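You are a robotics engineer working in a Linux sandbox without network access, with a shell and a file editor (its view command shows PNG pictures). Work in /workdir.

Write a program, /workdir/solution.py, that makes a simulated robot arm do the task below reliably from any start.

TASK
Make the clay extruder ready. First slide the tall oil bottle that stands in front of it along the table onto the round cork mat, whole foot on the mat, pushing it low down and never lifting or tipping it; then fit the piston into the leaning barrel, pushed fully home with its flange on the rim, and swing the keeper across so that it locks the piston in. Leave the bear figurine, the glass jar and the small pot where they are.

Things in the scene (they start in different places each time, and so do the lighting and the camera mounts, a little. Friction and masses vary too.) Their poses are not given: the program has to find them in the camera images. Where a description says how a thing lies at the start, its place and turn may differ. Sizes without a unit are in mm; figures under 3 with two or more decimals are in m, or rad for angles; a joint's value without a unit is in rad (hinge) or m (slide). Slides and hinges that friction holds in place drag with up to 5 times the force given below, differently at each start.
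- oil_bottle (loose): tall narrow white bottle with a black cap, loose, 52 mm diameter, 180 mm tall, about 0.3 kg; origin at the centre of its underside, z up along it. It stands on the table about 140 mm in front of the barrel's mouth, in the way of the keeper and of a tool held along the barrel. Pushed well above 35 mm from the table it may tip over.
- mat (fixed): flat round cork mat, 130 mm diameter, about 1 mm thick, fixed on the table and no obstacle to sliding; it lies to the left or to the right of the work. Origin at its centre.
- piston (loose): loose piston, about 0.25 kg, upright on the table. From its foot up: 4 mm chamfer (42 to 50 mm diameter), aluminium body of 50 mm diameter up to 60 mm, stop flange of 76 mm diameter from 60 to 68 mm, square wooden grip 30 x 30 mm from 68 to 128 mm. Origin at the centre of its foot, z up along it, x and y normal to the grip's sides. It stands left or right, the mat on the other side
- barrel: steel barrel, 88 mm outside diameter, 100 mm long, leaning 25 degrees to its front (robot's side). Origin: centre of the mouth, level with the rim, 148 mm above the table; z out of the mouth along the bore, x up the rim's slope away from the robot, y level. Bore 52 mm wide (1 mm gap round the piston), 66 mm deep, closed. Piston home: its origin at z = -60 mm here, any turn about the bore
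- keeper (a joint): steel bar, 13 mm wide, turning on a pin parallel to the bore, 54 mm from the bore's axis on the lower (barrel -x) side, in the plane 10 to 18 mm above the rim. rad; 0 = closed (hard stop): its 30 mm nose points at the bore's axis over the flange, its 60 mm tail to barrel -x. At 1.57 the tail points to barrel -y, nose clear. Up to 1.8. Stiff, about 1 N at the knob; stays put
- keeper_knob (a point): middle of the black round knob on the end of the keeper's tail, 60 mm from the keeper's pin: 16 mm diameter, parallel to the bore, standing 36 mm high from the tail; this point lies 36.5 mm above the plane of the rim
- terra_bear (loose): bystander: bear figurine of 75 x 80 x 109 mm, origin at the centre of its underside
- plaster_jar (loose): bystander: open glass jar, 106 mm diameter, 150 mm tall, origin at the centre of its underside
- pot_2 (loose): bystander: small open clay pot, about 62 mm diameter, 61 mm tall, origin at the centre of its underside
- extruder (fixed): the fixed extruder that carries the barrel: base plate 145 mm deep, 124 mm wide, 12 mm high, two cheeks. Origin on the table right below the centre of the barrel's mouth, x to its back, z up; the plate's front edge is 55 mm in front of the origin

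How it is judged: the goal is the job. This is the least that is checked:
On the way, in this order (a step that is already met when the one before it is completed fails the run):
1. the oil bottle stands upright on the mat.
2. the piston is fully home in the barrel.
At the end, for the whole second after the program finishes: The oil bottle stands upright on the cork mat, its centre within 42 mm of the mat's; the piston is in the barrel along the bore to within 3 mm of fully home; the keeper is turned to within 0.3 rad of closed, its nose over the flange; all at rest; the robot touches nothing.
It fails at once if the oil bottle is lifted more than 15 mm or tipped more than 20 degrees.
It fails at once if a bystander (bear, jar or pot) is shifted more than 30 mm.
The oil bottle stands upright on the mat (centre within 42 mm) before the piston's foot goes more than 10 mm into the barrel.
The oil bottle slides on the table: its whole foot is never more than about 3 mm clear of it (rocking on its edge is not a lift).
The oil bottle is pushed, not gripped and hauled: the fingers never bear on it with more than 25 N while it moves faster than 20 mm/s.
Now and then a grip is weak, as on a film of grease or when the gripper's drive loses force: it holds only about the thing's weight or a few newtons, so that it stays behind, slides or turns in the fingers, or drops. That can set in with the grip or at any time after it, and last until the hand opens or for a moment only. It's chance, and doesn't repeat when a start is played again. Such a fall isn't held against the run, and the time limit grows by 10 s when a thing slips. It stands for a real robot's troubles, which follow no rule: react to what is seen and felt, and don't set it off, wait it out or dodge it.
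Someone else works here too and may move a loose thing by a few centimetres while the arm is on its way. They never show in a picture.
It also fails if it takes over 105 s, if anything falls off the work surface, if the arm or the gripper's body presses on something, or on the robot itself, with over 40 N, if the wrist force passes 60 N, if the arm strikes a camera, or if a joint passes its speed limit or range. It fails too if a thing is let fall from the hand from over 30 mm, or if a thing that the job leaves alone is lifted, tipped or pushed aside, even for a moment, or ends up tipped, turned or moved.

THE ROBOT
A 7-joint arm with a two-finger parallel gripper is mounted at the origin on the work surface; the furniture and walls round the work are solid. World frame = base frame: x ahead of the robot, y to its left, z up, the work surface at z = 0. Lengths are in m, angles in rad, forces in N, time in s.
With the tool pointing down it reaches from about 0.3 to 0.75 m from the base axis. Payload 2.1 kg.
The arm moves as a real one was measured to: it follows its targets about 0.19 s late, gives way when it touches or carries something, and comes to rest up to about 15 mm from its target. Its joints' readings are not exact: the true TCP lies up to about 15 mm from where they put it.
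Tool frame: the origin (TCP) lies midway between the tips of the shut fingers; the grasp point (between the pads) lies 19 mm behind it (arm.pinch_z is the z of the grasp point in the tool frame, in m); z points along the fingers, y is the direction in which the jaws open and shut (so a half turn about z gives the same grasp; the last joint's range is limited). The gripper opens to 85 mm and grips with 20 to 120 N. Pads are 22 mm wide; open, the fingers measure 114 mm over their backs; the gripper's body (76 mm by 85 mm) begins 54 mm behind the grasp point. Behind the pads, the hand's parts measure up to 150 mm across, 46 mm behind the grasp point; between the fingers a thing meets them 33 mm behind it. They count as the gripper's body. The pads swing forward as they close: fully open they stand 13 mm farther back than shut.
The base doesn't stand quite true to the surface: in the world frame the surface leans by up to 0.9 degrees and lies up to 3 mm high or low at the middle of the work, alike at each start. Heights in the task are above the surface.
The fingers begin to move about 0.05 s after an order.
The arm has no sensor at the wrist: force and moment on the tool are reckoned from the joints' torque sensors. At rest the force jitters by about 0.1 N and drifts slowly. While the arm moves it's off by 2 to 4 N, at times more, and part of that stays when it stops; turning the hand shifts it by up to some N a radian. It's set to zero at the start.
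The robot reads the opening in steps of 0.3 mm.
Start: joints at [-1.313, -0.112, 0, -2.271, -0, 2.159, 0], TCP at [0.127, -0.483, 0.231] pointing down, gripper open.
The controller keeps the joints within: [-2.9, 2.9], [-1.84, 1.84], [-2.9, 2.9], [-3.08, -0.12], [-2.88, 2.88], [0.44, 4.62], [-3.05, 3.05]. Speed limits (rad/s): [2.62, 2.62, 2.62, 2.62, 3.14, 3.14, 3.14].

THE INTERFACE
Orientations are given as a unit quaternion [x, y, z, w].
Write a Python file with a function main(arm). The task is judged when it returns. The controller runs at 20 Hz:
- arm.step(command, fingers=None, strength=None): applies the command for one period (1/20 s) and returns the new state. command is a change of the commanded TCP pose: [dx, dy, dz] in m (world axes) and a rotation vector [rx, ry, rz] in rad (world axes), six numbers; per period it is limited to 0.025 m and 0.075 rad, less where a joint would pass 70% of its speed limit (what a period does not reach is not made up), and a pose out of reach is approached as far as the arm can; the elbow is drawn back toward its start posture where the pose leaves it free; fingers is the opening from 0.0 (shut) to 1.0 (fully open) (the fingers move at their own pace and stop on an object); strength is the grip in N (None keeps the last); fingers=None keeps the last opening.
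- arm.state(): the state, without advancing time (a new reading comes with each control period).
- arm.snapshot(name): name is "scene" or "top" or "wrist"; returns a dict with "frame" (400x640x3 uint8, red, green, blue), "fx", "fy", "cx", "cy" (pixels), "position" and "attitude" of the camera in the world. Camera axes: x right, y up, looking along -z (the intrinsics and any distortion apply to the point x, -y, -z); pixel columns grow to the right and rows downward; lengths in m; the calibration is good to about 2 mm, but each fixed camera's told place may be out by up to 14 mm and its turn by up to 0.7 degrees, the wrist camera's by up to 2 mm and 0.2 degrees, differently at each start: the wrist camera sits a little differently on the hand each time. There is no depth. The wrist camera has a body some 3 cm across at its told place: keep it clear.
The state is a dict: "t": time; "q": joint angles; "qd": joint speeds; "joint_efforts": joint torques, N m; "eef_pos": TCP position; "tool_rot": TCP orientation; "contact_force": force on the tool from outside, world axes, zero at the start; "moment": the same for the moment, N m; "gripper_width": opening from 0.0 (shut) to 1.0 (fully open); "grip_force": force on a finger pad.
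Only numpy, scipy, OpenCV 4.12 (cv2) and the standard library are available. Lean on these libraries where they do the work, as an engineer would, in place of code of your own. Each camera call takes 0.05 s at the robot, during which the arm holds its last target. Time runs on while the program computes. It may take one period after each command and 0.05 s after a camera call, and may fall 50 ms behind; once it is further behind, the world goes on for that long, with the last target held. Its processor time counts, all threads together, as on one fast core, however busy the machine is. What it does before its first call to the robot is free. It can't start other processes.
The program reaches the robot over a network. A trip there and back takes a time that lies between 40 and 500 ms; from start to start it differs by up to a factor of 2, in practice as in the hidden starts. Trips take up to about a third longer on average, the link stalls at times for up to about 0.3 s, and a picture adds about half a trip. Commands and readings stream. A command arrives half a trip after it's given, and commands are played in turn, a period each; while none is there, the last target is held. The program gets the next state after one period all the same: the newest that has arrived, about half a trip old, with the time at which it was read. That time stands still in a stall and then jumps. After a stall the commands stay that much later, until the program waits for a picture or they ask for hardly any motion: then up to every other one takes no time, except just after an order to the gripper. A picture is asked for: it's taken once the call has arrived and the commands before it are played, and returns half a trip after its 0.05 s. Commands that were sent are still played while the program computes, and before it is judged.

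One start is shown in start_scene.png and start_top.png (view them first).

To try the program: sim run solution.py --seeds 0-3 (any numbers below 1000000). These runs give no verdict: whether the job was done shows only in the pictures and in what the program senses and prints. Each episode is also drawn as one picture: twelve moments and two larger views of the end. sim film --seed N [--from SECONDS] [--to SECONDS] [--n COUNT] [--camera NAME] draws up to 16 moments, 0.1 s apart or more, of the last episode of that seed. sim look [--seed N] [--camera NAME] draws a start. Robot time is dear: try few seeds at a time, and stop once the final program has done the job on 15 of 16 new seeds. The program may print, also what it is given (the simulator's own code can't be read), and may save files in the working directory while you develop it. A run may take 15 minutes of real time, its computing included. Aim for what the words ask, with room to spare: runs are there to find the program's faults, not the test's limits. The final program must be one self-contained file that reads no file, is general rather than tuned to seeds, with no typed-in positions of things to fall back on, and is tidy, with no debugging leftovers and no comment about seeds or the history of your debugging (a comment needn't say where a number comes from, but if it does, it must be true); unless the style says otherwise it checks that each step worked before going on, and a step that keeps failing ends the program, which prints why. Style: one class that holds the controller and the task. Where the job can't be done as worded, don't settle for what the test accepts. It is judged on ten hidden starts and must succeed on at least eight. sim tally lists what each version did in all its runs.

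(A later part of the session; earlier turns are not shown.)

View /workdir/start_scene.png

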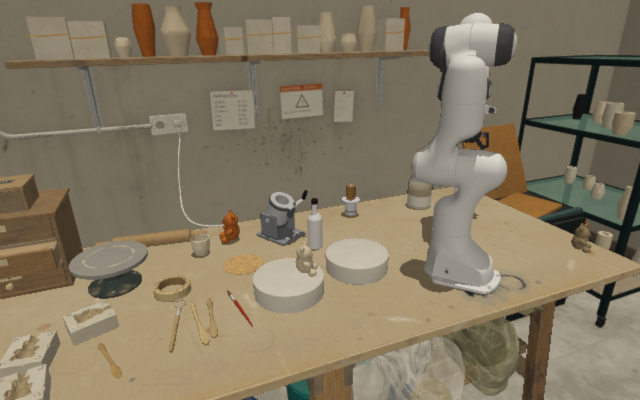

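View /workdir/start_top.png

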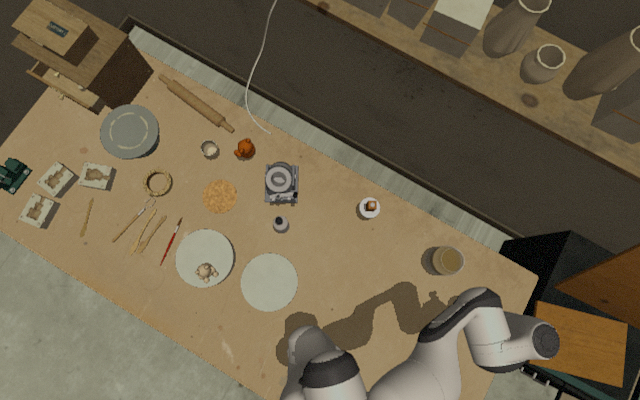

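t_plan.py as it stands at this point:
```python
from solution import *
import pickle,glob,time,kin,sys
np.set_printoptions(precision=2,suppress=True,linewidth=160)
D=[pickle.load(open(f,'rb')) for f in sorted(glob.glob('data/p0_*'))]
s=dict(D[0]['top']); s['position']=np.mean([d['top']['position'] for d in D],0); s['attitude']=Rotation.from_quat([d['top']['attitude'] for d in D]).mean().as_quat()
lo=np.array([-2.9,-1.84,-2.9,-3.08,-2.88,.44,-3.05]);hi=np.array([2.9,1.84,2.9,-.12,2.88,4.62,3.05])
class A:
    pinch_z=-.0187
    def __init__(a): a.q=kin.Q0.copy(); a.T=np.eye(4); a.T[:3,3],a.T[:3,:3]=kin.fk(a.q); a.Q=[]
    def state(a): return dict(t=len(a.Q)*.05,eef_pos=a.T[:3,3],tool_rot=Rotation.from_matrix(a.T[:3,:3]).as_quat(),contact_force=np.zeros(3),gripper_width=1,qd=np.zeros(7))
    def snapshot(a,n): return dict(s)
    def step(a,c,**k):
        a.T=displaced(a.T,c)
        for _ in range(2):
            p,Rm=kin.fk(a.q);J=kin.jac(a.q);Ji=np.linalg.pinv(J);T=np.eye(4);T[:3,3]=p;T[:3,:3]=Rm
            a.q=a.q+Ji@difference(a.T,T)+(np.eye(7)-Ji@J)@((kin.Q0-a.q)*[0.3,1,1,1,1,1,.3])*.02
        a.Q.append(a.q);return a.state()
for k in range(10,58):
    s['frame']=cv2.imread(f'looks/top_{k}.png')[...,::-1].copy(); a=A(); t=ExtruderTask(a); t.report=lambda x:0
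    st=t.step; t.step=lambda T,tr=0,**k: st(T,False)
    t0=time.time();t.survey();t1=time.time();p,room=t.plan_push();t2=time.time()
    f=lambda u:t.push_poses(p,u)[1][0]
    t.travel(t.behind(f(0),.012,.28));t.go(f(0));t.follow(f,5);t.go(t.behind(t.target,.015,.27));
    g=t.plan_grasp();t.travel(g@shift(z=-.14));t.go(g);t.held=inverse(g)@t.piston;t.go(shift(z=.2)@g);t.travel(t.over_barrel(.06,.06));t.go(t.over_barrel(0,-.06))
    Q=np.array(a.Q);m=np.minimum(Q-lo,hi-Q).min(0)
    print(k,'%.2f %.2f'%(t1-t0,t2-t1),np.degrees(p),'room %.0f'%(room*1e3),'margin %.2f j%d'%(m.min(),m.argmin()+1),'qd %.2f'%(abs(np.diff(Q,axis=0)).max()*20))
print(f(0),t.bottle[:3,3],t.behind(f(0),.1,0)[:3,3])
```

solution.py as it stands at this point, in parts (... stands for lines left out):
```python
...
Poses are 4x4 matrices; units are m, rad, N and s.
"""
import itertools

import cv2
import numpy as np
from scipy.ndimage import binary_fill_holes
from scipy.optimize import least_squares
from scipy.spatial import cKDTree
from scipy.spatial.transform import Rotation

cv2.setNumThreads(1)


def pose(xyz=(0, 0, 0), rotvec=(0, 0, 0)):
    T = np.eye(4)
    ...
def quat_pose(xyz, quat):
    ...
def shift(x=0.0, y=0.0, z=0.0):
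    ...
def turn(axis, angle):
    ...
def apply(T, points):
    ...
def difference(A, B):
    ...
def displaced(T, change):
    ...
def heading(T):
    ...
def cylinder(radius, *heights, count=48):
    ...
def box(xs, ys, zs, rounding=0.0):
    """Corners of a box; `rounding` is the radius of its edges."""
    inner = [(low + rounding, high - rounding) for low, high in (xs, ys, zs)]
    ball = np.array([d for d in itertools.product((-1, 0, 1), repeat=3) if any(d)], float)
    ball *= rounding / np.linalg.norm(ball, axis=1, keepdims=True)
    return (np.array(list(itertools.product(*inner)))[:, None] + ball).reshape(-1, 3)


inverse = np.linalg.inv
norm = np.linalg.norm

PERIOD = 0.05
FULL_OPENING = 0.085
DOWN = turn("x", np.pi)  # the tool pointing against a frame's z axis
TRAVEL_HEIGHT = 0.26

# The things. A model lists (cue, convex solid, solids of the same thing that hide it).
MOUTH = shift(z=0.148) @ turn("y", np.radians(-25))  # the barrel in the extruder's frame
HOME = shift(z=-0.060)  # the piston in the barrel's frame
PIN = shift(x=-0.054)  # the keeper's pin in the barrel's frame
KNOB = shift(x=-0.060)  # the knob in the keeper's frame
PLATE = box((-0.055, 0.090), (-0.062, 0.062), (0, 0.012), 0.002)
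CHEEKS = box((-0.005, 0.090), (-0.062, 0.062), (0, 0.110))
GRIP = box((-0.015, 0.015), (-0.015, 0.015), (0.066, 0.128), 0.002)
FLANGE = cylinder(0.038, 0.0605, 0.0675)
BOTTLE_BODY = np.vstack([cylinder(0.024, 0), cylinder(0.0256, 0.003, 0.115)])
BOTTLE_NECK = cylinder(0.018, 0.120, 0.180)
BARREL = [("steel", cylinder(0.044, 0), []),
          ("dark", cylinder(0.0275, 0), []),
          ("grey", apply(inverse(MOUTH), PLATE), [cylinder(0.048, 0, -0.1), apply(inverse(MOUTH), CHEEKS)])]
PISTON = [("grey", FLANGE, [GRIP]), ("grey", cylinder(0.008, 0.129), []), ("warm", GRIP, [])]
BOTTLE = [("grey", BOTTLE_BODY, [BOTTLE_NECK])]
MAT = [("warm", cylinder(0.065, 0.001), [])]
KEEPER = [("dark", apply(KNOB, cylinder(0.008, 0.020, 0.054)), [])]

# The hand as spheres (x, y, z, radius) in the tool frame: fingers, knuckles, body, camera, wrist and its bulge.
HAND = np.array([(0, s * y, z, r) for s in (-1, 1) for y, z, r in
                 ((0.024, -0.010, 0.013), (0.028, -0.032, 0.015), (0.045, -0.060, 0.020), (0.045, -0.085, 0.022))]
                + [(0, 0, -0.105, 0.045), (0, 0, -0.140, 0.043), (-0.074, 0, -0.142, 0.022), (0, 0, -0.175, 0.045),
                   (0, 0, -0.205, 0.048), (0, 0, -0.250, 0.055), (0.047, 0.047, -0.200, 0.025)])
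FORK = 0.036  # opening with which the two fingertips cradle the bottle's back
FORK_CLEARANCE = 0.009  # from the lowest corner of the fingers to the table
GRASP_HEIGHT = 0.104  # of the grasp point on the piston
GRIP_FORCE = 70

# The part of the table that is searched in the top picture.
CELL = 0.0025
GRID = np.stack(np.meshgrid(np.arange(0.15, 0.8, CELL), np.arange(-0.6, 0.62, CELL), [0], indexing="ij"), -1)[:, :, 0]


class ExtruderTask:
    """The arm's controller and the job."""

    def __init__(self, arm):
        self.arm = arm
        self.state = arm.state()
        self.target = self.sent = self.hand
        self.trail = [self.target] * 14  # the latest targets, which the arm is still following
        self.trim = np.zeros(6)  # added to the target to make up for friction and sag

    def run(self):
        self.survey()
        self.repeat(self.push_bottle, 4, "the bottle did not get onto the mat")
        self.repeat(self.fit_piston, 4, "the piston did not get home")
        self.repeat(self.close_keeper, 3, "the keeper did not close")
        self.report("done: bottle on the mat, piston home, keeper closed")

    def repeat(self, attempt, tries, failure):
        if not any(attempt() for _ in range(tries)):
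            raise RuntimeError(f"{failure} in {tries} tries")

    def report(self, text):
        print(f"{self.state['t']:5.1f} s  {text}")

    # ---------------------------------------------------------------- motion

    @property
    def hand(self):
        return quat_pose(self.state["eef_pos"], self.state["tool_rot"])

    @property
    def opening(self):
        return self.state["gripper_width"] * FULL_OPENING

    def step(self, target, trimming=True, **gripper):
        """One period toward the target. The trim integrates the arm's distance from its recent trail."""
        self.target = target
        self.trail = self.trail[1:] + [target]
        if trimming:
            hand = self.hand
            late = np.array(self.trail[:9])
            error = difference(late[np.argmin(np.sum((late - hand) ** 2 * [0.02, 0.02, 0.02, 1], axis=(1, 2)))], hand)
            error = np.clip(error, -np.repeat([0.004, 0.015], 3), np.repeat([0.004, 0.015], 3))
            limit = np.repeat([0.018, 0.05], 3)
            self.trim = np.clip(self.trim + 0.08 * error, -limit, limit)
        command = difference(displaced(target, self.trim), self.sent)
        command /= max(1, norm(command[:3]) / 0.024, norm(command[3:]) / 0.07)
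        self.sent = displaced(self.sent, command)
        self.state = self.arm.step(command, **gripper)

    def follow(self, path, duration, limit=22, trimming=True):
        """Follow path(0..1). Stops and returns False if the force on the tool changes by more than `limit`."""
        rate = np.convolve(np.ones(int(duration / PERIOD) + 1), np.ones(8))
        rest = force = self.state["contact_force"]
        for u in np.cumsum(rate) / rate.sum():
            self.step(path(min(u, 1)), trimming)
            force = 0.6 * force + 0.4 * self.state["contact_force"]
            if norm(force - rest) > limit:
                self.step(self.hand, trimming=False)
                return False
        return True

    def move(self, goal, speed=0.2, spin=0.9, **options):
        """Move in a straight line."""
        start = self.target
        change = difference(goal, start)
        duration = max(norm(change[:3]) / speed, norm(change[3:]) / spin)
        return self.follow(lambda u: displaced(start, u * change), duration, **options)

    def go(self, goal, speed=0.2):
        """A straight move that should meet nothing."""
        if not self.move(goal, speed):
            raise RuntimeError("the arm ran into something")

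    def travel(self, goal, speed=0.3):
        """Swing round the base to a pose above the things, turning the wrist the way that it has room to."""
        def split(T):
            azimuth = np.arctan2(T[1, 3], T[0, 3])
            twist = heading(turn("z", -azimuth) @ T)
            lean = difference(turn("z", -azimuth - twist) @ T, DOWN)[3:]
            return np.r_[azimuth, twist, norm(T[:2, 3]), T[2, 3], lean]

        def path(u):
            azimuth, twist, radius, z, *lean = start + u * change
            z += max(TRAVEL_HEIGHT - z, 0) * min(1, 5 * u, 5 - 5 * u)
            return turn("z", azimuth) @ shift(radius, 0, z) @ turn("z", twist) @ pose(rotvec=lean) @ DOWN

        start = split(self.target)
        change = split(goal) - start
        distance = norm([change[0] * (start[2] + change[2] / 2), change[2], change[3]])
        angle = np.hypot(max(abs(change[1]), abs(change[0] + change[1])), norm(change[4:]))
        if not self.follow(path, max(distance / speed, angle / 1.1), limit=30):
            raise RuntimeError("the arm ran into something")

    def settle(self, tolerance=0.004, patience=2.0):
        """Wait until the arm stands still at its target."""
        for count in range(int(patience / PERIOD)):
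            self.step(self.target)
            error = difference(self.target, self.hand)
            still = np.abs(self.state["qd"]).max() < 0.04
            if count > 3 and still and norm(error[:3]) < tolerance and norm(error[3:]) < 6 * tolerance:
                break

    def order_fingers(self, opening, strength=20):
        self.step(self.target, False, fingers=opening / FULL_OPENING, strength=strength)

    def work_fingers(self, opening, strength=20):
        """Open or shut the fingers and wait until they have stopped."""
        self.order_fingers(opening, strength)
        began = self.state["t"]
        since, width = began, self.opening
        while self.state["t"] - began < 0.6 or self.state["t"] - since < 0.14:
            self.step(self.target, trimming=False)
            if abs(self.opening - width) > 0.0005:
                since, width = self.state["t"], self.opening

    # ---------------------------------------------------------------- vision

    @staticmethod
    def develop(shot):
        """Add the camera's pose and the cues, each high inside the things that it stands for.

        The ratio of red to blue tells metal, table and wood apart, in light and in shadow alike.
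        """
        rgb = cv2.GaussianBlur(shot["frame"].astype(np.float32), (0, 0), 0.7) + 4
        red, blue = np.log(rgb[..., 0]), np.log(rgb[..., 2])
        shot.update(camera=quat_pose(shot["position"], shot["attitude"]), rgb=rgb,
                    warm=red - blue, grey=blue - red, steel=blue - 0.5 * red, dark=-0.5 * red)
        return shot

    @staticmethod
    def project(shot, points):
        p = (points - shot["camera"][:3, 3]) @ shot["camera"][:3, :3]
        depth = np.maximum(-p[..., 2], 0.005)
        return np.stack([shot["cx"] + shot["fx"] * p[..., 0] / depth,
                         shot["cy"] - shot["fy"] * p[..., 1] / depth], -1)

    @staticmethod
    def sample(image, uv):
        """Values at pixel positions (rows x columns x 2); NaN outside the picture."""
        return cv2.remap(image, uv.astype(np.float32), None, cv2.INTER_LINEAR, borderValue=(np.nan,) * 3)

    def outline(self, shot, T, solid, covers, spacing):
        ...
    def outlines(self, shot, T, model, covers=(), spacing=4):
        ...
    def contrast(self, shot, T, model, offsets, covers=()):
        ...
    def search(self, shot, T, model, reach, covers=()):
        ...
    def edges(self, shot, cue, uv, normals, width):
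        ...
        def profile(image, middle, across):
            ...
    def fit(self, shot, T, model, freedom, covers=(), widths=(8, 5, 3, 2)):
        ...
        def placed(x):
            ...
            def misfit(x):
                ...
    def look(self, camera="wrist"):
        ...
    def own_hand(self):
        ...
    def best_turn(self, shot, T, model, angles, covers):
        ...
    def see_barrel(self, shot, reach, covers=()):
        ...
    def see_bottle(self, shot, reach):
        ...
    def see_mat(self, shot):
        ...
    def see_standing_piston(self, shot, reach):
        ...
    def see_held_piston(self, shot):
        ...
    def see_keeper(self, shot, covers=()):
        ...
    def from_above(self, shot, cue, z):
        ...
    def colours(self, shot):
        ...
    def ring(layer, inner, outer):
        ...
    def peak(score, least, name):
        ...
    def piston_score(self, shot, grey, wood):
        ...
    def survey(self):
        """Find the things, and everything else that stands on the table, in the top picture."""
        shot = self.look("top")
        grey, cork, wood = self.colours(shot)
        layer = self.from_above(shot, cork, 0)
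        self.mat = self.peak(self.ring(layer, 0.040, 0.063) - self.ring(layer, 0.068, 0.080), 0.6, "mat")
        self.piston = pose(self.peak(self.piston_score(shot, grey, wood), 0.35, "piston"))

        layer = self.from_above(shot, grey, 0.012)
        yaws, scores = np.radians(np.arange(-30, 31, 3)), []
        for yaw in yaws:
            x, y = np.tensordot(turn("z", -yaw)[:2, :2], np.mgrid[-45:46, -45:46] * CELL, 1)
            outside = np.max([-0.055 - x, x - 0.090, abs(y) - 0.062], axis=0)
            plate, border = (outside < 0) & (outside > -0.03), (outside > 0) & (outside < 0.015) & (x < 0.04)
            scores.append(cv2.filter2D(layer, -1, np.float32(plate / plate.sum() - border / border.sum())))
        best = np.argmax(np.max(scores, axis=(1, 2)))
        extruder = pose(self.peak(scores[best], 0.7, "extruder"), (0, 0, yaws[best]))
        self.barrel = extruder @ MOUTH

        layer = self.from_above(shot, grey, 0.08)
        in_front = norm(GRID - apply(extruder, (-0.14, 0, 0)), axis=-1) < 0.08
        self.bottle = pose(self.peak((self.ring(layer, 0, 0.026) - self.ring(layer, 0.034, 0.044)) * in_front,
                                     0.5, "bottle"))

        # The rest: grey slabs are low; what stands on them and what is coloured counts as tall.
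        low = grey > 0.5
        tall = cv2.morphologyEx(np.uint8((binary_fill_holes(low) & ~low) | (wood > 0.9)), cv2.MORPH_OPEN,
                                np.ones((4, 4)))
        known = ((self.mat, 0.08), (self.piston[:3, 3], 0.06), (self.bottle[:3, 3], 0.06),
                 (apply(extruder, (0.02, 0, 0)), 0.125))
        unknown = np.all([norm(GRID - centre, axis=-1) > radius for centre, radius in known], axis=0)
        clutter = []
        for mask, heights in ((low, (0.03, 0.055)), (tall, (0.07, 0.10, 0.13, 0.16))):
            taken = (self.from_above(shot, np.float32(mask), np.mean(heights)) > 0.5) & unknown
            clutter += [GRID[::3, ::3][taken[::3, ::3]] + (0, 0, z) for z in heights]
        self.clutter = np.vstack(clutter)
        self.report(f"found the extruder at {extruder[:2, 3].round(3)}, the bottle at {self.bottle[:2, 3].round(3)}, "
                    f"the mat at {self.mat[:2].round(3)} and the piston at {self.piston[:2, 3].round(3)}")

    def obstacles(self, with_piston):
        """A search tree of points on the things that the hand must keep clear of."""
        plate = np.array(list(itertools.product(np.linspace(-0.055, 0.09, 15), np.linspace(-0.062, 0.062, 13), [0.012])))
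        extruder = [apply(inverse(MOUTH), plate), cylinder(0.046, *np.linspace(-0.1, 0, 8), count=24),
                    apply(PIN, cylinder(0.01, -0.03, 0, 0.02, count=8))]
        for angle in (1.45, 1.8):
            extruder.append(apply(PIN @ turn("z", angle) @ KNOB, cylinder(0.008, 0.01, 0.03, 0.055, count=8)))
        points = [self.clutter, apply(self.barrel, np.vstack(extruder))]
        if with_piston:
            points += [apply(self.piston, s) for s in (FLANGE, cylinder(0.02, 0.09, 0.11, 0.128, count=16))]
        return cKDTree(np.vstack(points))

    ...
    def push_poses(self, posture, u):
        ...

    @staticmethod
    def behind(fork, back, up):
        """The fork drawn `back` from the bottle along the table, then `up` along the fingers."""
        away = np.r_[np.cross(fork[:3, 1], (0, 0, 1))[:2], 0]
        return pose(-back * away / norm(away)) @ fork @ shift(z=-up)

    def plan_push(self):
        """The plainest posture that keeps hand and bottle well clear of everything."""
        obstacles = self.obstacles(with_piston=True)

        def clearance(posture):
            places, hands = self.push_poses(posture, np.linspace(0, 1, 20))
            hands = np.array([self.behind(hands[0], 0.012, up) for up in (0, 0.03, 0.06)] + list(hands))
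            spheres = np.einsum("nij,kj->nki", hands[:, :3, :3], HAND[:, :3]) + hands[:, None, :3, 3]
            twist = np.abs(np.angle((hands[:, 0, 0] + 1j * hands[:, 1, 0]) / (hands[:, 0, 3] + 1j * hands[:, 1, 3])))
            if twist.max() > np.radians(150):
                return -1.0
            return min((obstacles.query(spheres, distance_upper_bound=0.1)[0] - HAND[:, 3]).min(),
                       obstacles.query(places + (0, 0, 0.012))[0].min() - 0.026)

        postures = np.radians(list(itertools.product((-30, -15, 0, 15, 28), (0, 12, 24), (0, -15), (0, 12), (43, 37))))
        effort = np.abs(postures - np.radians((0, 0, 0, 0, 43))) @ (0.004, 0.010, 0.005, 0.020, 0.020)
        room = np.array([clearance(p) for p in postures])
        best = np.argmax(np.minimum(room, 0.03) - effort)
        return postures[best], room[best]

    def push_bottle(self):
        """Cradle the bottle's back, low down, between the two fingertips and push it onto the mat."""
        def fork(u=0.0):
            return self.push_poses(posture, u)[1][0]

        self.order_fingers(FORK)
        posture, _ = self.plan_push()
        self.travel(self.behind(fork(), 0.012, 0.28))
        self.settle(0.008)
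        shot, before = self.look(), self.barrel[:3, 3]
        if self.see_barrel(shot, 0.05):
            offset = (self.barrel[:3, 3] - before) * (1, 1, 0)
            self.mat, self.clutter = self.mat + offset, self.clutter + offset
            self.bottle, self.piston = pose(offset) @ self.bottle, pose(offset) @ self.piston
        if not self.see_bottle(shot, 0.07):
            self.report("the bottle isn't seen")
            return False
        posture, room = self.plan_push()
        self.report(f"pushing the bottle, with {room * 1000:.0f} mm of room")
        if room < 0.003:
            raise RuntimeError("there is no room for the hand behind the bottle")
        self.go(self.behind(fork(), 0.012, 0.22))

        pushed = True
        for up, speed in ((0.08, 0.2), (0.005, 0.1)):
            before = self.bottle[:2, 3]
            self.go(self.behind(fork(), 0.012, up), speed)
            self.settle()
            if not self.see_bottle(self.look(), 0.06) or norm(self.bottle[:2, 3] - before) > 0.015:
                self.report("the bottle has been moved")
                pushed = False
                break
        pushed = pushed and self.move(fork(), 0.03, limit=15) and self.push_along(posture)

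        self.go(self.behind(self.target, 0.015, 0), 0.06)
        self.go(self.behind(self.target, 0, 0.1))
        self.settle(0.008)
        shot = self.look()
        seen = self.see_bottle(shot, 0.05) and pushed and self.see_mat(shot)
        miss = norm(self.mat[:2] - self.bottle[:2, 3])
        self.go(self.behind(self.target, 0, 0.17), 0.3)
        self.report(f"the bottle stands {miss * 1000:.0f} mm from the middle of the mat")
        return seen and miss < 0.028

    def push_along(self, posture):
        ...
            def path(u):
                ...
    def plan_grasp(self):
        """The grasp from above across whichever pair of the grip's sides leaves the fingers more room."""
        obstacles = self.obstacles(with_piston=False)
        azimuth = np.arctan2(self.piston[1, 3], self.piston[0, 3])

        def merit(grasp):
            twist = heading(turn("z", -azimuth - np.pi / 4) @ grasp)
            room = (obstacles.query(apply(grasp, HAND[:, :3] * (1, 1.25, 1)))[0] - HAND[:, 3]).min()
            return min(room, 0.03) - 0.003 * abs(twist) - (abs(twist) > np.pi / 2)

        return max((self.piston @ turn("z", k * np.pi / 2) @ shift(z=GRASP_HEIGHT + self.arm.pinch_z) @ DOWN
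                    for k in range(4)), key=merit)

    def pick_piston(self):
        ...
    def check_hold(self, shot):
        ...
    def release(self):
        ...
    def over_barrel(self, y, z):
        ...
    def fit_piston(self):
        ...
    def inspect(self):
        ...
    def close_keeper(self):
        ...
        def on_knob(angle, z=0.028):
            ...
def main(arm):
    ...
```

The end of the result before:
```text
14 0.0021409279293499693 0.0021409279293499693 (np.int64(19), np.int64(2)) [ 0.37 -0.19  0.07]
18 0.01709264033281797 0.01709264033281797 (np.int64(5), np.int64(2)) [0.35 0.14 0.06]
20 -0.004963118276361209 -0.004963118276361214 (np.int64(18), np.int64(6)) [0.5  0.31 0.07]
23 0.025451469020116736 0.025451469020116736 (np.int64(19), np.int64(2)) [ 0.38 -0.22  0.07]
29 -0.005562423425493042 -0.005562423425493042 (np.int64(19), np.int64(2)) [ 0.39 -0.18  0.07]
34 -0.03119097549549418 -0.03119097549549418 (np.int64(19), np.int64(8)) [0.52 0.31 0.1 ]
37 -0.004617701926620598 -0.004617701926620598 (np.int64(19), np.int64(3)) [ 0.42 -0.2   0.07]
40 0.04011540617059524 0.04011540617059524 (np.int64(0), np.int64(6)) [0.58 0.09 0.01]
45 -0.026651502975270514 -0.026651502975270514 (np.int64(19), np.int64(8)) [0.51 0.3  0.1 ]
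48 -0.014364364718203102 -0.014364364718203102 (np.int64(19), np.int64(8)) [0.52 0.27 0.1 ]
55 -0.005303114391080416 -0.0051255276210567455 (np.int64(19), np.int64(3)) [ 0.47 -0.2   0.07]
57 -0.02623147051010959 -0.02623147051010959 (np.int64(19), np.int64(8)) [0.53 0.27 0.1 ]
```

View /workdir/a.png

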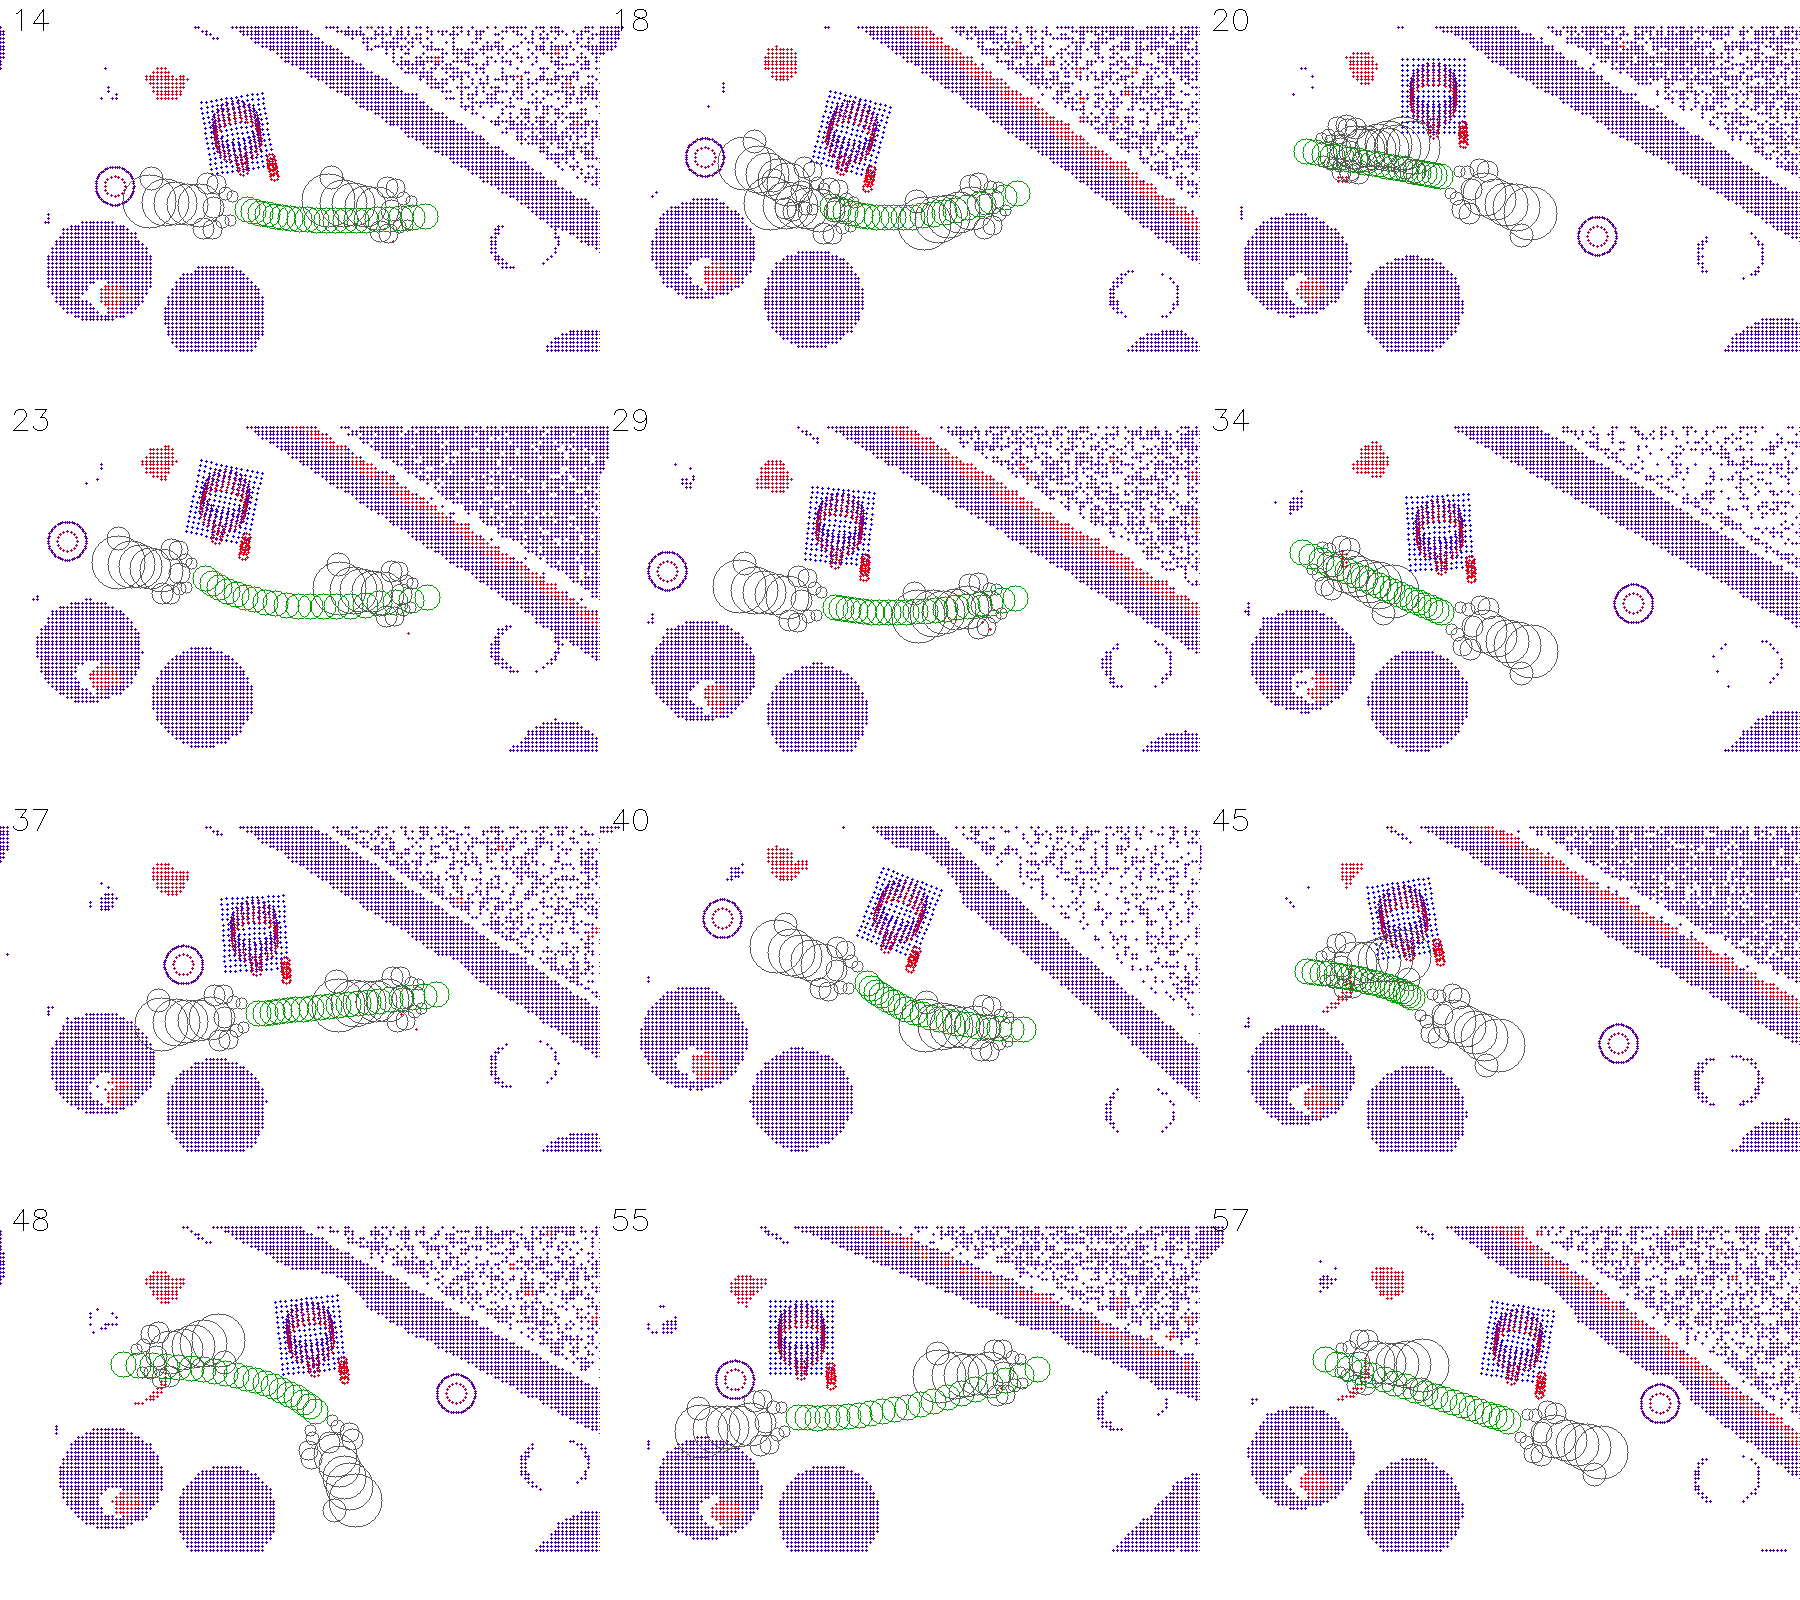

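```bash
cd /workdir; python3 - <<'E'
s=open('solution.py').read()
a=s.index("        low = grey > 0.5");b=s.index("        unknown = ")
s=s[:a]+'''        low = grey > 0.5
        tall = cv2.morphologyEx(np.uint8((binary_fill_holes(low) & ~low) | (wood > 0.9)), cv2.MORPH_OPEN,
                                np.ones((4, 4)))
        cv2.fillConvexPoly(tall, np.int32(self.project(shot, self.mat + cylinder(0.08, 0))), 0)
        known = ((self.piston[:3, 3], 0.06), (self.bottle[:3, 3], 0.06), (apply(extruder, (0.02, 0, 0)), 0.125))
'''+s[b:]
s=s.replace('''        obstacles = self.obstacles(with_piston=False)
''','''        obstacles = cKDTree(self.obstacles(with_piston=False)[:, :2])
''').replace("obstacles = self.obstacles(with_piston=True)","obstacles = cKDTree(self.obstacles(with_piston=True))").replace("return cKDTree(np.vstack(points))","return np.vstack(points)").replace("A search tree of points on","Points on")
s=s.replace("room = (obstacles.query(apply(grasp, HAND[:, :3] * (1, 1.25, 1)))[0] - HAND[:, 3]).min()","room = obstacles.query(apply(grasp, [(0, -0.07, 0), (0, 0.07, 0)])[:, :2])[0].min()")
s=s.replace("min(room, 0.03) - 0.003 * abs(twist)","min(room, 0.04) - 0.003 * abs(twist)")
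open('solution.py','w').write(s)
s=open('t_plan.py').read()
s=s.replace("'qd %.2f'","'at',(np.minimum(Q-lo,hi-Q).min(1)<.1).argmax(),len(Q),Q[max(0,(np.minimum(Q-lo,hi-Q).min(1)<.1).argmax()-1)],'qd %.2f'")
open('t_plan.py','w').write(s)
E
rm part_*.py.bak 2>/dev/null; python3 t_plan.py
```

```text
10 0.23 0.09 [-15.   0.   0.   0.  43.] room 14 margin 0.44 j4 at 0 430 [-1.31 -0.11  0.   -2.27  0.    2.16 -0.  ] qd 1.27
11 0.22 0.09 [-30.   0.   0.   0.  43.] room 16 margin 0.20 j4 at 0 371 [-1.31 -0.11  0.   -2.27  0.    2.16 -0.  ] qd 1.17
12 0.22 0.08 [ 0. 24.  0.  0. 37.] room 15 margin 0.68 j4 at 0 382 [-1.31 -0.11  0.   -2.27  0.    2.16 -0.  ] qd 1.30
13 0.22 0.05 [-15.   0.   0.   0.  43.] room 36 margin 0.48 j4 at 0 413 [-1.31 -0.11  0.   -2.27  0.    2.15  0.  ] qd 1.12
14 0.22 0.08 [-15.  12.   0.   0.  37.] room 31 margin 0.39 j4 at 0 424 [-1.31 -0.11  0.   -2.27  0.    2.16 -0.  ] qd 1.34
15 0.22 0.06 [-15.  12.   0.   0.  43.] room 30 margin 0.43 j4 at 0 394 [-1.31 -0.11  0.   -2.27  0.    2.15  0.01] qd 1.13
16 0.22 0.07 [-15.  24.   0.   0.  43.] room 31 margin 0.46 j4 at 0 382 [-1.31 -0.11  0.   -2.27  0.    2.15  0.  ] qd 1.03
17 0.21 0.09 [-30.   0.   0.   0.  43.] room 30 margin 0.28 j4 at 0 398 [-1.31 -0.11  0.   -2.27  0.    2.16 -0.  ] qd 1.32
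18 0.21 0.10 [-30.   0.   0.   0.  43.] room 17 margin -66.19 j7 at 66 424 [ 0.41  1.04  0.1  -0.51 -0.34  0.93 -0.43] qd 1416.54
19 0.21 0.05 [ 0. 12.  0.  0. 37.] room 31 margin 0.25 j4 at 0 390 [-1.31 -0.11  0.   -2.27  0.    2.16  0.01] qd 1.01
20 0.21 0.06 [-15.   0.   0.   0.  43.] room 30 margin 0.44 j4 at 0 393 [-1.31 -0.11  0.   -2.27  0.    2.15  0.  ] qd 1.02
21 0.21 0.06 [ 0. 24.  0.  0. 43.] room 37 margin 0.19 j4 at 0 386 [-1.31 -0.11  0.   -2.27  0.    2.16  0.01] qd 1.02
22 0.21 0.08 [-15.   0.   0.   0.  43.] room 30 margin 0.36 j4 at 0 368 [-1.31 -0.11  0.   -2.27  0.    2.16 -0.  ] qd 1.01
23 0.21 0.09 [-30.   0.   0.   0.  43.] room 29 margin -1571.05 j4 at 53 404 [-0.14  1.02  0.19 -0.47 -0.26  1.01 -0.21] qd 20845.74
24 0.21 0.09 [-15.  12.   0.   0.  43.] room 3 margin 0.41 j4 at 0 374 [-1.31 -0.11  0.   -2.27  0.    2.16 -0.  ] qd 1.45
25 0.21 0.07 [ 0. 12.  0.  0. 43.] room 32 margin 0.53 j4 at 0 376 [-1.31 -0.11  0.   -2.27  0.    2.15  0.01] qd 1.03
26 0.21 0.07 [ 0. 24.  0.  0. 43.] room 23 margin 0.74 j4 at 0 415 [-1.31 -0.11  0.   -2.27  0.    2.16 -0.  ] qd 1.24
27 0.21 0.09 [-15.  24.   0.   0.  37.] room 16 margin 0.51 j4 at 0 420 [-1.31 -0.11  0.   -2.27  0.    2.16 -0.  ] qd 1.10
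28 0.21 0.06 [ 0. 24.  0.  0. 43.] room 30 margin 0.35 j4 at 0 381 [-1.31 -0.11  0.   -2.27  0.    2.15  0.01] qd 1.00
29 0.21 0.08 [-30.   0.   0.   0.  43.] room 31 margin -378.39 j4 at 64 430 [ 0.29  0.98  0.22 -0.59 -0.4   0.96 -0.37] qd 4166.46
30 0.21 0.09 [-30.   0.   0.   0.  43.] room 25 margin 0.30 j4 at 0 423 [-1.31 -0.11  0.   -2.27  0.    2.16 -0.  ] qd 1.28
31 0.22 0.07 [-15.  12.   0.   0.  43.] room 29 margin 0.69 j4 at 0 423 [-1.31 -0.11  0.   -2.27  0.    2.16 -0.  ] qd 1.22
32 0.22 0.06 [ 0. 12.  0.  0. 43.] room 30 margin 0.39 j4 at 0 391 [-1.31 -0.11  0.   -2.27  0.    2.15  0.01] qd 1.09
33 0.23 0.06 [-15.  24.   0.   0.  43.] room 36 margin 0.54 j4 at 0 391 [-1.31 -0.11  0.   -2.27  0.    2.15  0.01] qd 1.07
34 0.23 0.05 [ 0.  0.  0.  0. 43.] room 16 margin 0.28 j4 at 0 392 [-1.31 -0.11  0.   -2.27  0.    2.15  0.01] qd 1.09
35 0.23 0.07 [-15.  12.   0.   0.  43.] room 34 margin 0.58 j4 at 0 419 [-1.31 -0.11  0.   -2.27  0.    2.16 -0.  ] qd 1.52
36 0.23 0.05 [-15.   0.   0.   0.  43.] room 28 margin 0.29 j4 at 0 402 [-1.31 -0.11  0.   -2.27  0.    2.15  0.  ] qd 1.06
37 0.22 0.09 [-15.  12.   0.   0.  37.] room 21 margin 0.38 j4 at 0 368 [-1.31 -0.11  0.   -2.27  0.    2.16 -0.  ] qd 1.41
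38 0.23 0.07 [ 0. 12.  0.  0. 43.] room 29 margin 0.49 j4 at 0 397 [-1.31 -0.11  0.   -2.27  0.    2.15  0.01] qd 1.02
39 0.22 0.08 [-30.  12.   0.   0.  43.] room 29 margin 0.28 j4 at 0 396 [-1.31 -0.11  0.   -2.27  0.    2.16 -0.  ] qd 1.18
40 0.22 0.07 [-30.  24.   0.   0.  43.] room 40 margin -324.69 j3 at 71 411 [ 0.61  1.1  -0.03 -0.49 -0.4   0.97 -0.66] qd 5070.75
41 0.22 0.08 [-30.   0.   0.   0.  43.] room 19 margin -209.72 j4 at 72 436 [ 0.62  0.88  0.03 -0.85 -0.28  1.07 -0.39] qd 5283.40
42 0.22 0.08 [ 0. 24.  0.  0. 43.] room 17 margin 0.62 j4 at 0 420 [-1.31 -0.11  0.   -2.27  0.    2.16 -0.  ] qd 1.17
43 0.22 0.06 [-15.   0.   0.   0.  43.] room 36 margin 0.51 j4 at 0 399 [-1.31 -0.11  0.   -2.27  0.    2.15  0.  ] qd 1.12
44 0.22 0.07 [-15.   0.   0.   0.  43.] room 29 margin 0.56 j4 at 0 416 [-1.31 -0.11  0.   -2.27  0.    2.16 -0.  ] qd 1.63
45 0.22 0.06 [-15.   0.   0.   0.  43.] room 32 margin 0.35 j4 at 0 402 [-1.31 -0.11  0.   -2.27  0.    2.15  0.  ] qd 1.05
46 0.21 0.08 [-30.  12.   0.   0.  37.] room 21 margin 0.51 j4 at 0 374 [-1.31 -0.11  0.   -2.27  0.    2.16 -0.  ] qd 1.27
47 0.21 0.06 [-15.  12.   0.   0.  43.] room 30 margin 0.32 j4 at 0 384 [-1.31 -0.11  0.   -2.27  0.    2.15  0.01] qd 1.06
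48 0.21 0.08 [-15.  12.   0.   0.  43.] room 40 margin 0.39 j4 at 0 384 [-1.31 -0.11  0.   -2.27  0.    2.15  0.01] qd 1.10
49 0.21 0.09 [-15.  24.   0.   0.  43.] room 43 margin 0.51 j4 at 0 374 [-1.31 -0.11  0.   -2.27  0.    2.16 -0.  ] qd 1.73
50 0.22 0.08 [-15.   0.   0.   0.  43.] room 29 margin 0.51 j4 at 0 426 [-1.31 -0.11  0.   -2.27  0.    2.16 -0.  ] qd 1.54
51 0.21 0.09 [-30.   0.   0.   0.  37.] room 25 margin 0.39 j4 at 0 380 [-1.31 -0.11  0.   -2.27  0.    2.16 -0.  ] qd 1.41
52 0.21 0.09 [-30.  12.   0.   0.  43.] room 27 margin 0.27 j4 at 0 428 [-1.31 -0.11  0.   -2.27  0.    2.16 -0.  ] qd 1.14
53 0.21 0.06 [-15.   0.   0.   0.  43.] room 33 margin 0.46 j4 at 0 389 [-1.31 -0.11  0.   -2.27  0.    2.15  0.  ] qd 1.09
54 0.21 0.08 [ 0. 24.  0.  0. 43.] room 32 margin 0.74 j4 at 0 416 [-1.31 -0.11  0.   -2.27  0.    2.16 -0.  ] qd 1.17
55 0.22 0.10 [-15.  24.   0.   0.  37.] room 12 margin 0.45 j4 at 0 384 [-1.31 -0.11  0.   -2.27  0.    2.16 -0.  ] qd 1.30
56 0.23 0.09 [ 0. 24.  0.  0. 43.] room 29 margin 0.21 j4 at 0 389 [-1.31 -0.11  0.   -2.27  0.    2.15  0.01] qd 1.03
57 0.23 0.07 [ 0. 12.  0.  0. 43.] room 34 margin 0.36 j4 at 0 382 [-1.31 -0.11  0.   -2.27  0.    2.15  0.01] qd 1.11
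[[-0.37 -0.86  0.35  0.39]
 [-0.63  0.51  0.59 -0.04]
 [-0.68  0.   -0.73  0.02]
 [ 0.    0.    0.    1.  ]] [ 0.41 -0.02  0.  ] [ 0.34 -0.13  0.02]
```

```bash
cd /workdir; python3 - <<'E'
s=open('solution.py').read()
s=s.replace('''            lean = difference(turn("z", -azimuth - twist) @ T, DOWN)[3:]
''','''            lean = difference(turn("z", -azimuth) @ T, turn("z", twist) @ DOWN)[3:]
''').replace('''shift(radius, 0, z) @ turn("z", twist) @ pose(rotvec=lean) @ DOWN''','''pose((radius, 0, z), lean) @ turn("z", twist) @ DOWN''')
a=s.index("        postures = np.radians(list(");b=s.index("    def push_bottle")
s=s[:a]+'''        def cost(posture):
            effort = np.square(posture - np.radians((0, 0, 0, 0, 43))) @ (0.010, 0.030, 0.020, 0.100, 0.100)
            return effort - min(clearance(posture), 0.035)

        seeds = np.radians(list(itertools.product((-24, -12, 0, 12), (0, 12, 22), (0, -15), (0, 8), (43, 38))))
        seed = min(seeds, key=cost)
        bounds = np.radians([(-32, 28), (-10, 25), (-20, 15), (-8, 13), (36, 48)])
        posture = minimize(cost, seed, method="Nelder-Mead", bounds=bounds, options=dict(
            maxfev=120, initial_simplex=np.vstack([seed, seed - 0.08 * np.eye(5)]))).x
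        return posture, clearance(posture)

'''+s[b:]
s=s.replace("import least_squares","import least_squares, minimize").replace("seeds","guesses").replace("seed","guess")
open('solution.py','w').write(s)
s=open('t_plan.py').read()
s=s.replace(",Q[max(0,(np.minimum(Q-lo,hi-Q).min(1)<.1).argmax()-1)]",",'q4max %.2f'%Q[:,3].max()").replace("np.degrees(p)","np.degrees(p).round()")
open('t_plan.py','w').write(s)
E
python3 t_plan.py
```

```text
10 0.25 0.18 [-16. -10.  11.   3.  47.] room 26 margin -202.18 j1 at 62 436 q4max 72.83 qd 2249.04
11 0.21 0.17 [-12.   8.  15.  -2.  36.] room 32 margin 0.05 j4 at 231 370 q4max -1.94 qd 1.59
12 0.21 0.15 [ 9. 24. 12. -8. 37.] room 35 margin 0.42 j4 at 0 379 q4max -1.61 qd 1.30
13 0.22 0.11 [-2.  0.  2. -0. 43.] room 35 margin 0.55 j4 at 0 409 q4max -1.80 qd 0.86
14 0.22 0.14 [-9.  5.  7. -3. 37.] room 35 margin 0.27 j4 at 0 425 q4max -1.62 qd 1.10
15 0.22 0.14 [-1. 12.  2. -4. 44.] room 35 margin 0.33 j4 at 0 393 q4max -2.03 qd 0.86
16 0.22 0.12 [-4. 16. -0. -5. 39.] room 35 margin 0.46 j4 at 0 377 q4max -2.14 qd 0.73
17 0.22 0.15 [-21.  -6.   5.  -1.  42.] room 35 margin 0.24 j4 at 0 398 q4max -1.05 qd 1.36
18 0.22 0.18 [-17. -10.  12.  -3.  42.] room 25 margin -2.14 j4 at 78 426 q4max 2.02 qd 73.21
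19 0.22 0.12 [-2. 13. -7. -4. 39.] room 35 margin 0.18 j4 at 0 387 q4max -2.11 qd 0.79
20 0.22 0.13 [-6.  2.  4. -2. 43.] room 35 margin 0.44 j4 at 0 390 q4max -2.05 qd 0.75
21 0.22 0.13 [-4.  8.  8. -4. 43.] room 35 margin 0.40 j4 at 0 383 q4max -2.02 qd 0.82
22 0.22 0.14 [-8. -2.  5. -0. 42.] room 35 margin 0.32 j4 at 0 369 q4max -1.85 qd 0.99
23 0.21 0.16 [-18.   2.   5.  -1.  43.] room 35 margin -658.38 j5 at 61 405 q4max 200.51 qd 7096.44
24 0.22 0.15 [-4. -0.  7.  3. 45.] room 14 margin 0.45 j4 at 0 374 q4max -1.41 qd 1.45
25 0.22 0.14 [ 0.  6.  2. -3. 43.] room 35 margin 0.55 j4 at 0 374 q4max -2.01 qd 0.72
26 0.22 0.13 [ 3. 13. 10. -2. 42.] room 35 margin 0.58 j4 at 0 417 q4max -1.40 qd 1.01
27 0.21 0.16 [-3.  8. 10. -8. 36.] room 25 margin 0.30 j4 at 0 419 q4max -1.54 qd 0.99
28 0.21 0.11 [ 4.  9.  5. -3. 39.] room 35 margin 0.46 j4 at 0 378 q4max -2.12 qd 0.74
29 0.20 0.14 [-11.   1.   7.  -1.  43.] room 35 margin 0.34 j4 at 0 429 q4max -1.17 qd 1.01
30 0.20 0.15 [-22.  -2.   9.  -2.  37.] room 35 margin 0.17 j4 at 0 423 q4max -1.48 qd 1.20
31 0.21 0.12 [-10.   3.   8.  -1.  43.] room 35 margin 0.57 j4 at 0 425 q4max -0.99 qd 1.01
32 0.20 0.13 [-6.  4.  5. -2. 43.] room 35 margin 0.45 j4 at 0 391 q4max -2.04 qd 0.84
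33 0.20 0.12 [-3.  8.  9. -3. 44.] room 35 margin 0.41 j4 at 0 391 q4max -2.15 qd 0.76
34 0.20 0.12 [-4. -2. -2.  2. 43.] room 20 margin 0.40 j4 at 0 392 q4max -2.05 qd 0.81
35 0.20 0.12 [-6.  4.  7. -1. 43.] room 35 margin 0.53 j4 at 0 420 q4max -1.24 qd 1.12
36 0.20 0.12 [-9.  8. -4. -4. 42.] room 35 margin 0.31 j4 at 0 397 q4max -2.18 qd 0.81
37 0.20 0.16 [-11.   5.   2.  -5.  37.] room 25 margin 0.27 j4 at 0 368 q4max -1.87 qd 1.41
38 0.21 0.14 [-5.  6.  5. -2. 44.] room 35 margin 0.43 j4 at 0 394 q4max -2.07 qd 1.00
39 0.22 0.13 [-12.   1.  10.  -2.  44.] room 35 margin 0.19 j4 at 0 397 q4max -1.30 qd 1.22
40 0.21 0.13 [-10.   1.   9.  -1.  44.] room 35 margin -146.96 j1 at 67 411 q4max 132.45 qd 2821.49
41 0.21 0.13 [-16.   1.   6.   2.  44.] room 28 margin 0.28 j4 at 0 437 q4max -0.94 qd 1.10
42 0.21 0.14 [ 7. 11. 13. -8. 38.] room 27 margin 0.30 j4 at 0 419 q4max -1.84 qd 1.03
43 0.21 0.12 [-11.   2.   1.  -0.  43.] room 35 margin 0.53 j4 at 0 398 q4max -2.00 qd 0.79
44 0.21 0.12 [-4.  3.  6. -1. 44.] room 35 margin 0.54 j4 at 0 415 q4max -1.30 qd 1.20
45 0.21 0.14 [-18.   4.  -3.   1.  42.] room 34 margin 0.40 j4 at 0 402 q4max -2.15 qd 0.79
46 0.22 0.13 [-18.   9.   4.   3.  36.] room 28 margin 0.58 j4 at 0 373 q4max -1.10 qd 1.23
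47 0.21 0.13 [-9.  3.  4. -3. 43.] room 35 margin 0.27 j4 at 0 383 q4max -2.06 qd 0.84
48 0.21 0.15 [-12.   3.   2.  -1.  43.] room 35 margin 0.36 j4 at 0 383 q4max -1.92 qd 0.83
49 0.21 0.16 [-4.  6.  9. -2. 44.] room 35 margin 0.43 j4 at 0 375 q4max -1.53 qd 1.73
50 0.21 0.13 [-6.  3.  6. -1. 44.] room 35 margin 0.46 j4 at 0 426 q4max -1.39 qd 1.15
51 0.21 0.14 [-30.   2.   6.   0.  36.] room 34 margin 0.31 j4 at 0 381 q4max -0.78 qd 1.20
52 0.20 0.15 [-20.   0.   8.  -2.  44.] room 35 margin 0.14 j4 at 0 430 q4max -1.27 qd 1.09
53 0.20 0.12 [-15.   2.   3.  -1.  43.] room 35 margin 0.41 j4 at 0 389 q4max -2.03 qd 0.85
54 0.21 0.13 [-2.  4.  8. -1. 44.] room 35 margin 0.57 j4 at 0 421 q4max -1.00 qd 0.98
55 0.21 0.18 [-2.  7.  8. -3. 37.] room 13 margin 0.36 j4 at 0 385 q4max -1.76 qd 1.31
56 0.21 0.15 [-8. 12.  5. -3. 39.] room 35 margin 0.37 j4 at 0 386 q4max -2.11 qd 0.83
57 0.21 0.15 [-3.  6.  2. -2. 43.] room 35 margin 0.36 j4 at 0 381 q4max -2.03 qd 0.84
[[-0.24 -0.93  0.28  0.4 ]
 [-0.69  0.37  0.62 -0.04]
 [-0.68 -0.04 -0.73  0.02]
 [ 0.    0.    0.    1.  ]] [ 0.41 -0.02  0.  ] [ 0.36 -0.13  0.02]
```

```bash
cd /workdir; python3 - <<'E'
s=open('solution.py').read()
a=s.index("    @staticmethod\n    def behind");b=s.index("    def plan_push")
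s=s[:a]+'''    @staticmethod
    def behind(fork, back, up=0.0):
        """The fork drawn back from the bottle and raised."""
        ahead = np.cross(fork[:3, 1], (0, 0, 1))
        return pose((0, 0, up) - back * ahead / norm(ahead)) @ fork

'''+s[b:]
s=s.replace("[self.behind(hands[0], 0.012, up) for up in (0, 0.03, 0.06)]","[self.behind(hands[0], *stage) for stage in APPROACH]")
s=s.replace("GRASP_HEIGHT = ","APPROACH = ((0.08, 0.23), (0.055, 0.06), (0.014, 0.004))  # (back, up) from the bottle, with a look at each\nGRASP_HEIGHT = ")
s=s.replace("self.travel(self.behind(fork(), 0.012, 0.28))","self.travel(self.behind(fork(), *APPROACH[0]))")
s=s.replace("        self.go(self.behind(fork(), 0.012, 0.22))\n","        self.go(self.behind(fork(), 0.08, 0.18))\n")
s=s.replace("for up, speed in ((0.08, 0.2), (0.005, 0.1)):","for stage, speed in zip(APPROACH[1:], (0.2, 0.1)):").replace("self.behind(fork(), 0.012, up), speed","self.behind(fork(), *stage), speed")
s=s.replace("self.behind(self.target, 0.015, 0)","self.behind(self.target, 0.015, 0.002)").replace("self.behind(self.target, 0, 0.1))","self.behind(self.target, 0.035, 0.09))").replace("self.behind(self.target, 0, 0.17), 0.3","self.behind(self.target, 0, 0.13), 0.3")
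open('solution.py','w').write(s)
s=open('t_plan.py').read()
s=s.replace("t.behind(f(0),.012,.28)","t.behind(f(0),.08,.23)").replace("t.go(t.behind(t.target,.015,.27))","t.go(t.behind(t.target,.05,.09));t.go(t.behind(t.target,0,.13))")
open('t_plan.py','w').write(s)
E
python3 t_plan.py | awk '{print $1,$(NF-11),$(NF-9),$(NF-8),$(NF-2),$NF}' | column -c 200
cat > dev_tail.py <<'E'

import pickle as _pk, os as _os, traceback as _tb
class Dev(ExtruderTask):
    def __init__(s,arm):
        s.log=[];s.shots=[];s.fits=[];s.msgs=[];super().__init__(arm)
    def step(s,target,trimming=True,**g):
        super().step(target,trimming,**g); s.log.append((target,s.trim.copy(),s.state))
    def look(s,camera='wrist'):
        x=super().look(camera); s.shots.append({k:x[k] for k in ('frame','fx','fy','cx','cy','position','attitude')}|{'state':s.state,'cam':camera}); return x
    def fit(s,shot,T,model,freedom,covers=(),widths=(8,5,3,2)):
        r=super().fit(shot,T,model,freedom,covers,widths); s.fits.append((len(s.shots)-1,T.copy(),model,freedom,list(covers),widths,r[0].copy(),r[1])); return r
def main(arm):
    t=Dev(arm)
    try: t.run()
    except RuntimeError as e: t.report(f'stopped: {e}')
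    except Exception: print(_tb.format_exc())
    key='%04d'%(int(abs(t.shots[0]['position'][0])*1e6)%10000)
    print('key',key)
    _pk.dump(dict(log=t.log,shots=t.shots,fits=t.fits),open(f'data/r_{key}.pkl','wb'))
E
cat > show.py <<'E'
from solution import *
import pickle,sys
np.set_printoptions(precision=1,suppress=True,linewidth=170)
d=pickle.load(open(f'data/r_{sys.argv[1]}.pkl','rb'));v=ExtruderTask.__new__(ExtruderTask);ims=[]
sel=list(map(int,sys.argv[2:])) or range(1,len(d['shots']))
for i in sel:
    s=v.develop(d['shots'][i]);im=s['frame'].copy()
    for j,T0,m,fr,cov,w,T,sh in d['fits']:
        if j!=i: continue
        print(i,'%.1f'%s['state']['t'],[c for c,_,_ in m],T[:3,3]*1e3,np.degrees(T[:2,2]),'moved',difference(T,T0)[:3]*1e3,'%.2f'%sh)
        for cue,p,n in v.outlines(s,T,m,cov):
            for u in v.project(s,apply(T,p)): im[int(u[1]+.5),int(u[0]+.5)]=(0,255,0)
    cv2.putText(im,'%d t=%.1f'%(i,s['state']['t']),(5,20),0,.6,(0,0,255),2);ims.append(im)
while len(ims)%3: ims.append(im*0)
cv2.imwrite('a.png',np.vstack([np.hstack(ims[i:i+3]) for i in range(0,len(ims),3)])[...,::-1])
E
cat solution.py dev_tail.py > dev.py; sim run dev.py --seeds 0
```

```text
seed 0: ran (77.91 s, 0.88 s of it while the program computed)
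  peaks (forces smoothed over 0.04 s; joint_speed as a share of its limit): {'wrist_N': 33.47, 'joint_speed': 0.38}
  printed:
      0.3 s  found the extruder at [ 0.59  -0.033], the bottle at [0.458 0.007], the mat at [ 0.445 -0.24 ] and the piston at [0.55  0.342]
      6.1 s  pushing the bottle, with 35 mm of room
     23.8 s  the bottle stands 6 mm from the middle of the mat
     37.2 s  held [-0.0017 -0.0001  0.0001  0.0016 -0.0436 -0.0018] [-0.0025 -0.0021  0.0856] 69.0
     42.4 s  held [ 0.0002 -0.0005 -0.0011  0.0019 -0.0017 -0.0045] [-0.0022 -0.0025  0.0845] 69.2
     42.4 s  True [-0.0015  0.0602  0.0623  0.0095  0.0089 -0.0041]
     45.9 s  held [-0.      0.      0.0006  0.0021 -0.0042  0.0034] [-0.0023 -0.0025  0.085 ] 69.2
     45.9 s  True [ 0.0033  0.0007  0.018  -0.0046  0.0025  0.0057]
     47.6 s  held [-0.0001 -0.0001  0.0004  0.0019 -0.0044  0.0029] [-0.0023 -0.0026  0.0854] 69.2
     47.6 s  True [ 0.0011  0.0004  0.0198 -0.0037  0.0001 -0.0019]
     51.8 s  in [-0.0015  0.0015 -0.0548  0.003  -0.0089  0.0019]
     54.8 s  inspect True 1.00 gap -3.4 keeper 1.7272032074243076
     58.5 s  knob 0.014944672131147543
     65.8 s  inspect True 1.00 gap 3.1 keeper 0.8194226510843694
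     69.9 s  knob 0.015216393442622952
     76.4 s  inspect True 1.00 gap 2.2 keeper 0.021499039360884514
     76.4 s  done: bottle on the mat, piston home, keeper closed
    key 4597
seed 0 drawn, picture: /workdir/pics/film_9_0.png
1 run
bash: column: command not found
awk: cmd. line:1: (FILENAME=- FNR=49) fatal: attempt to access field -6
```

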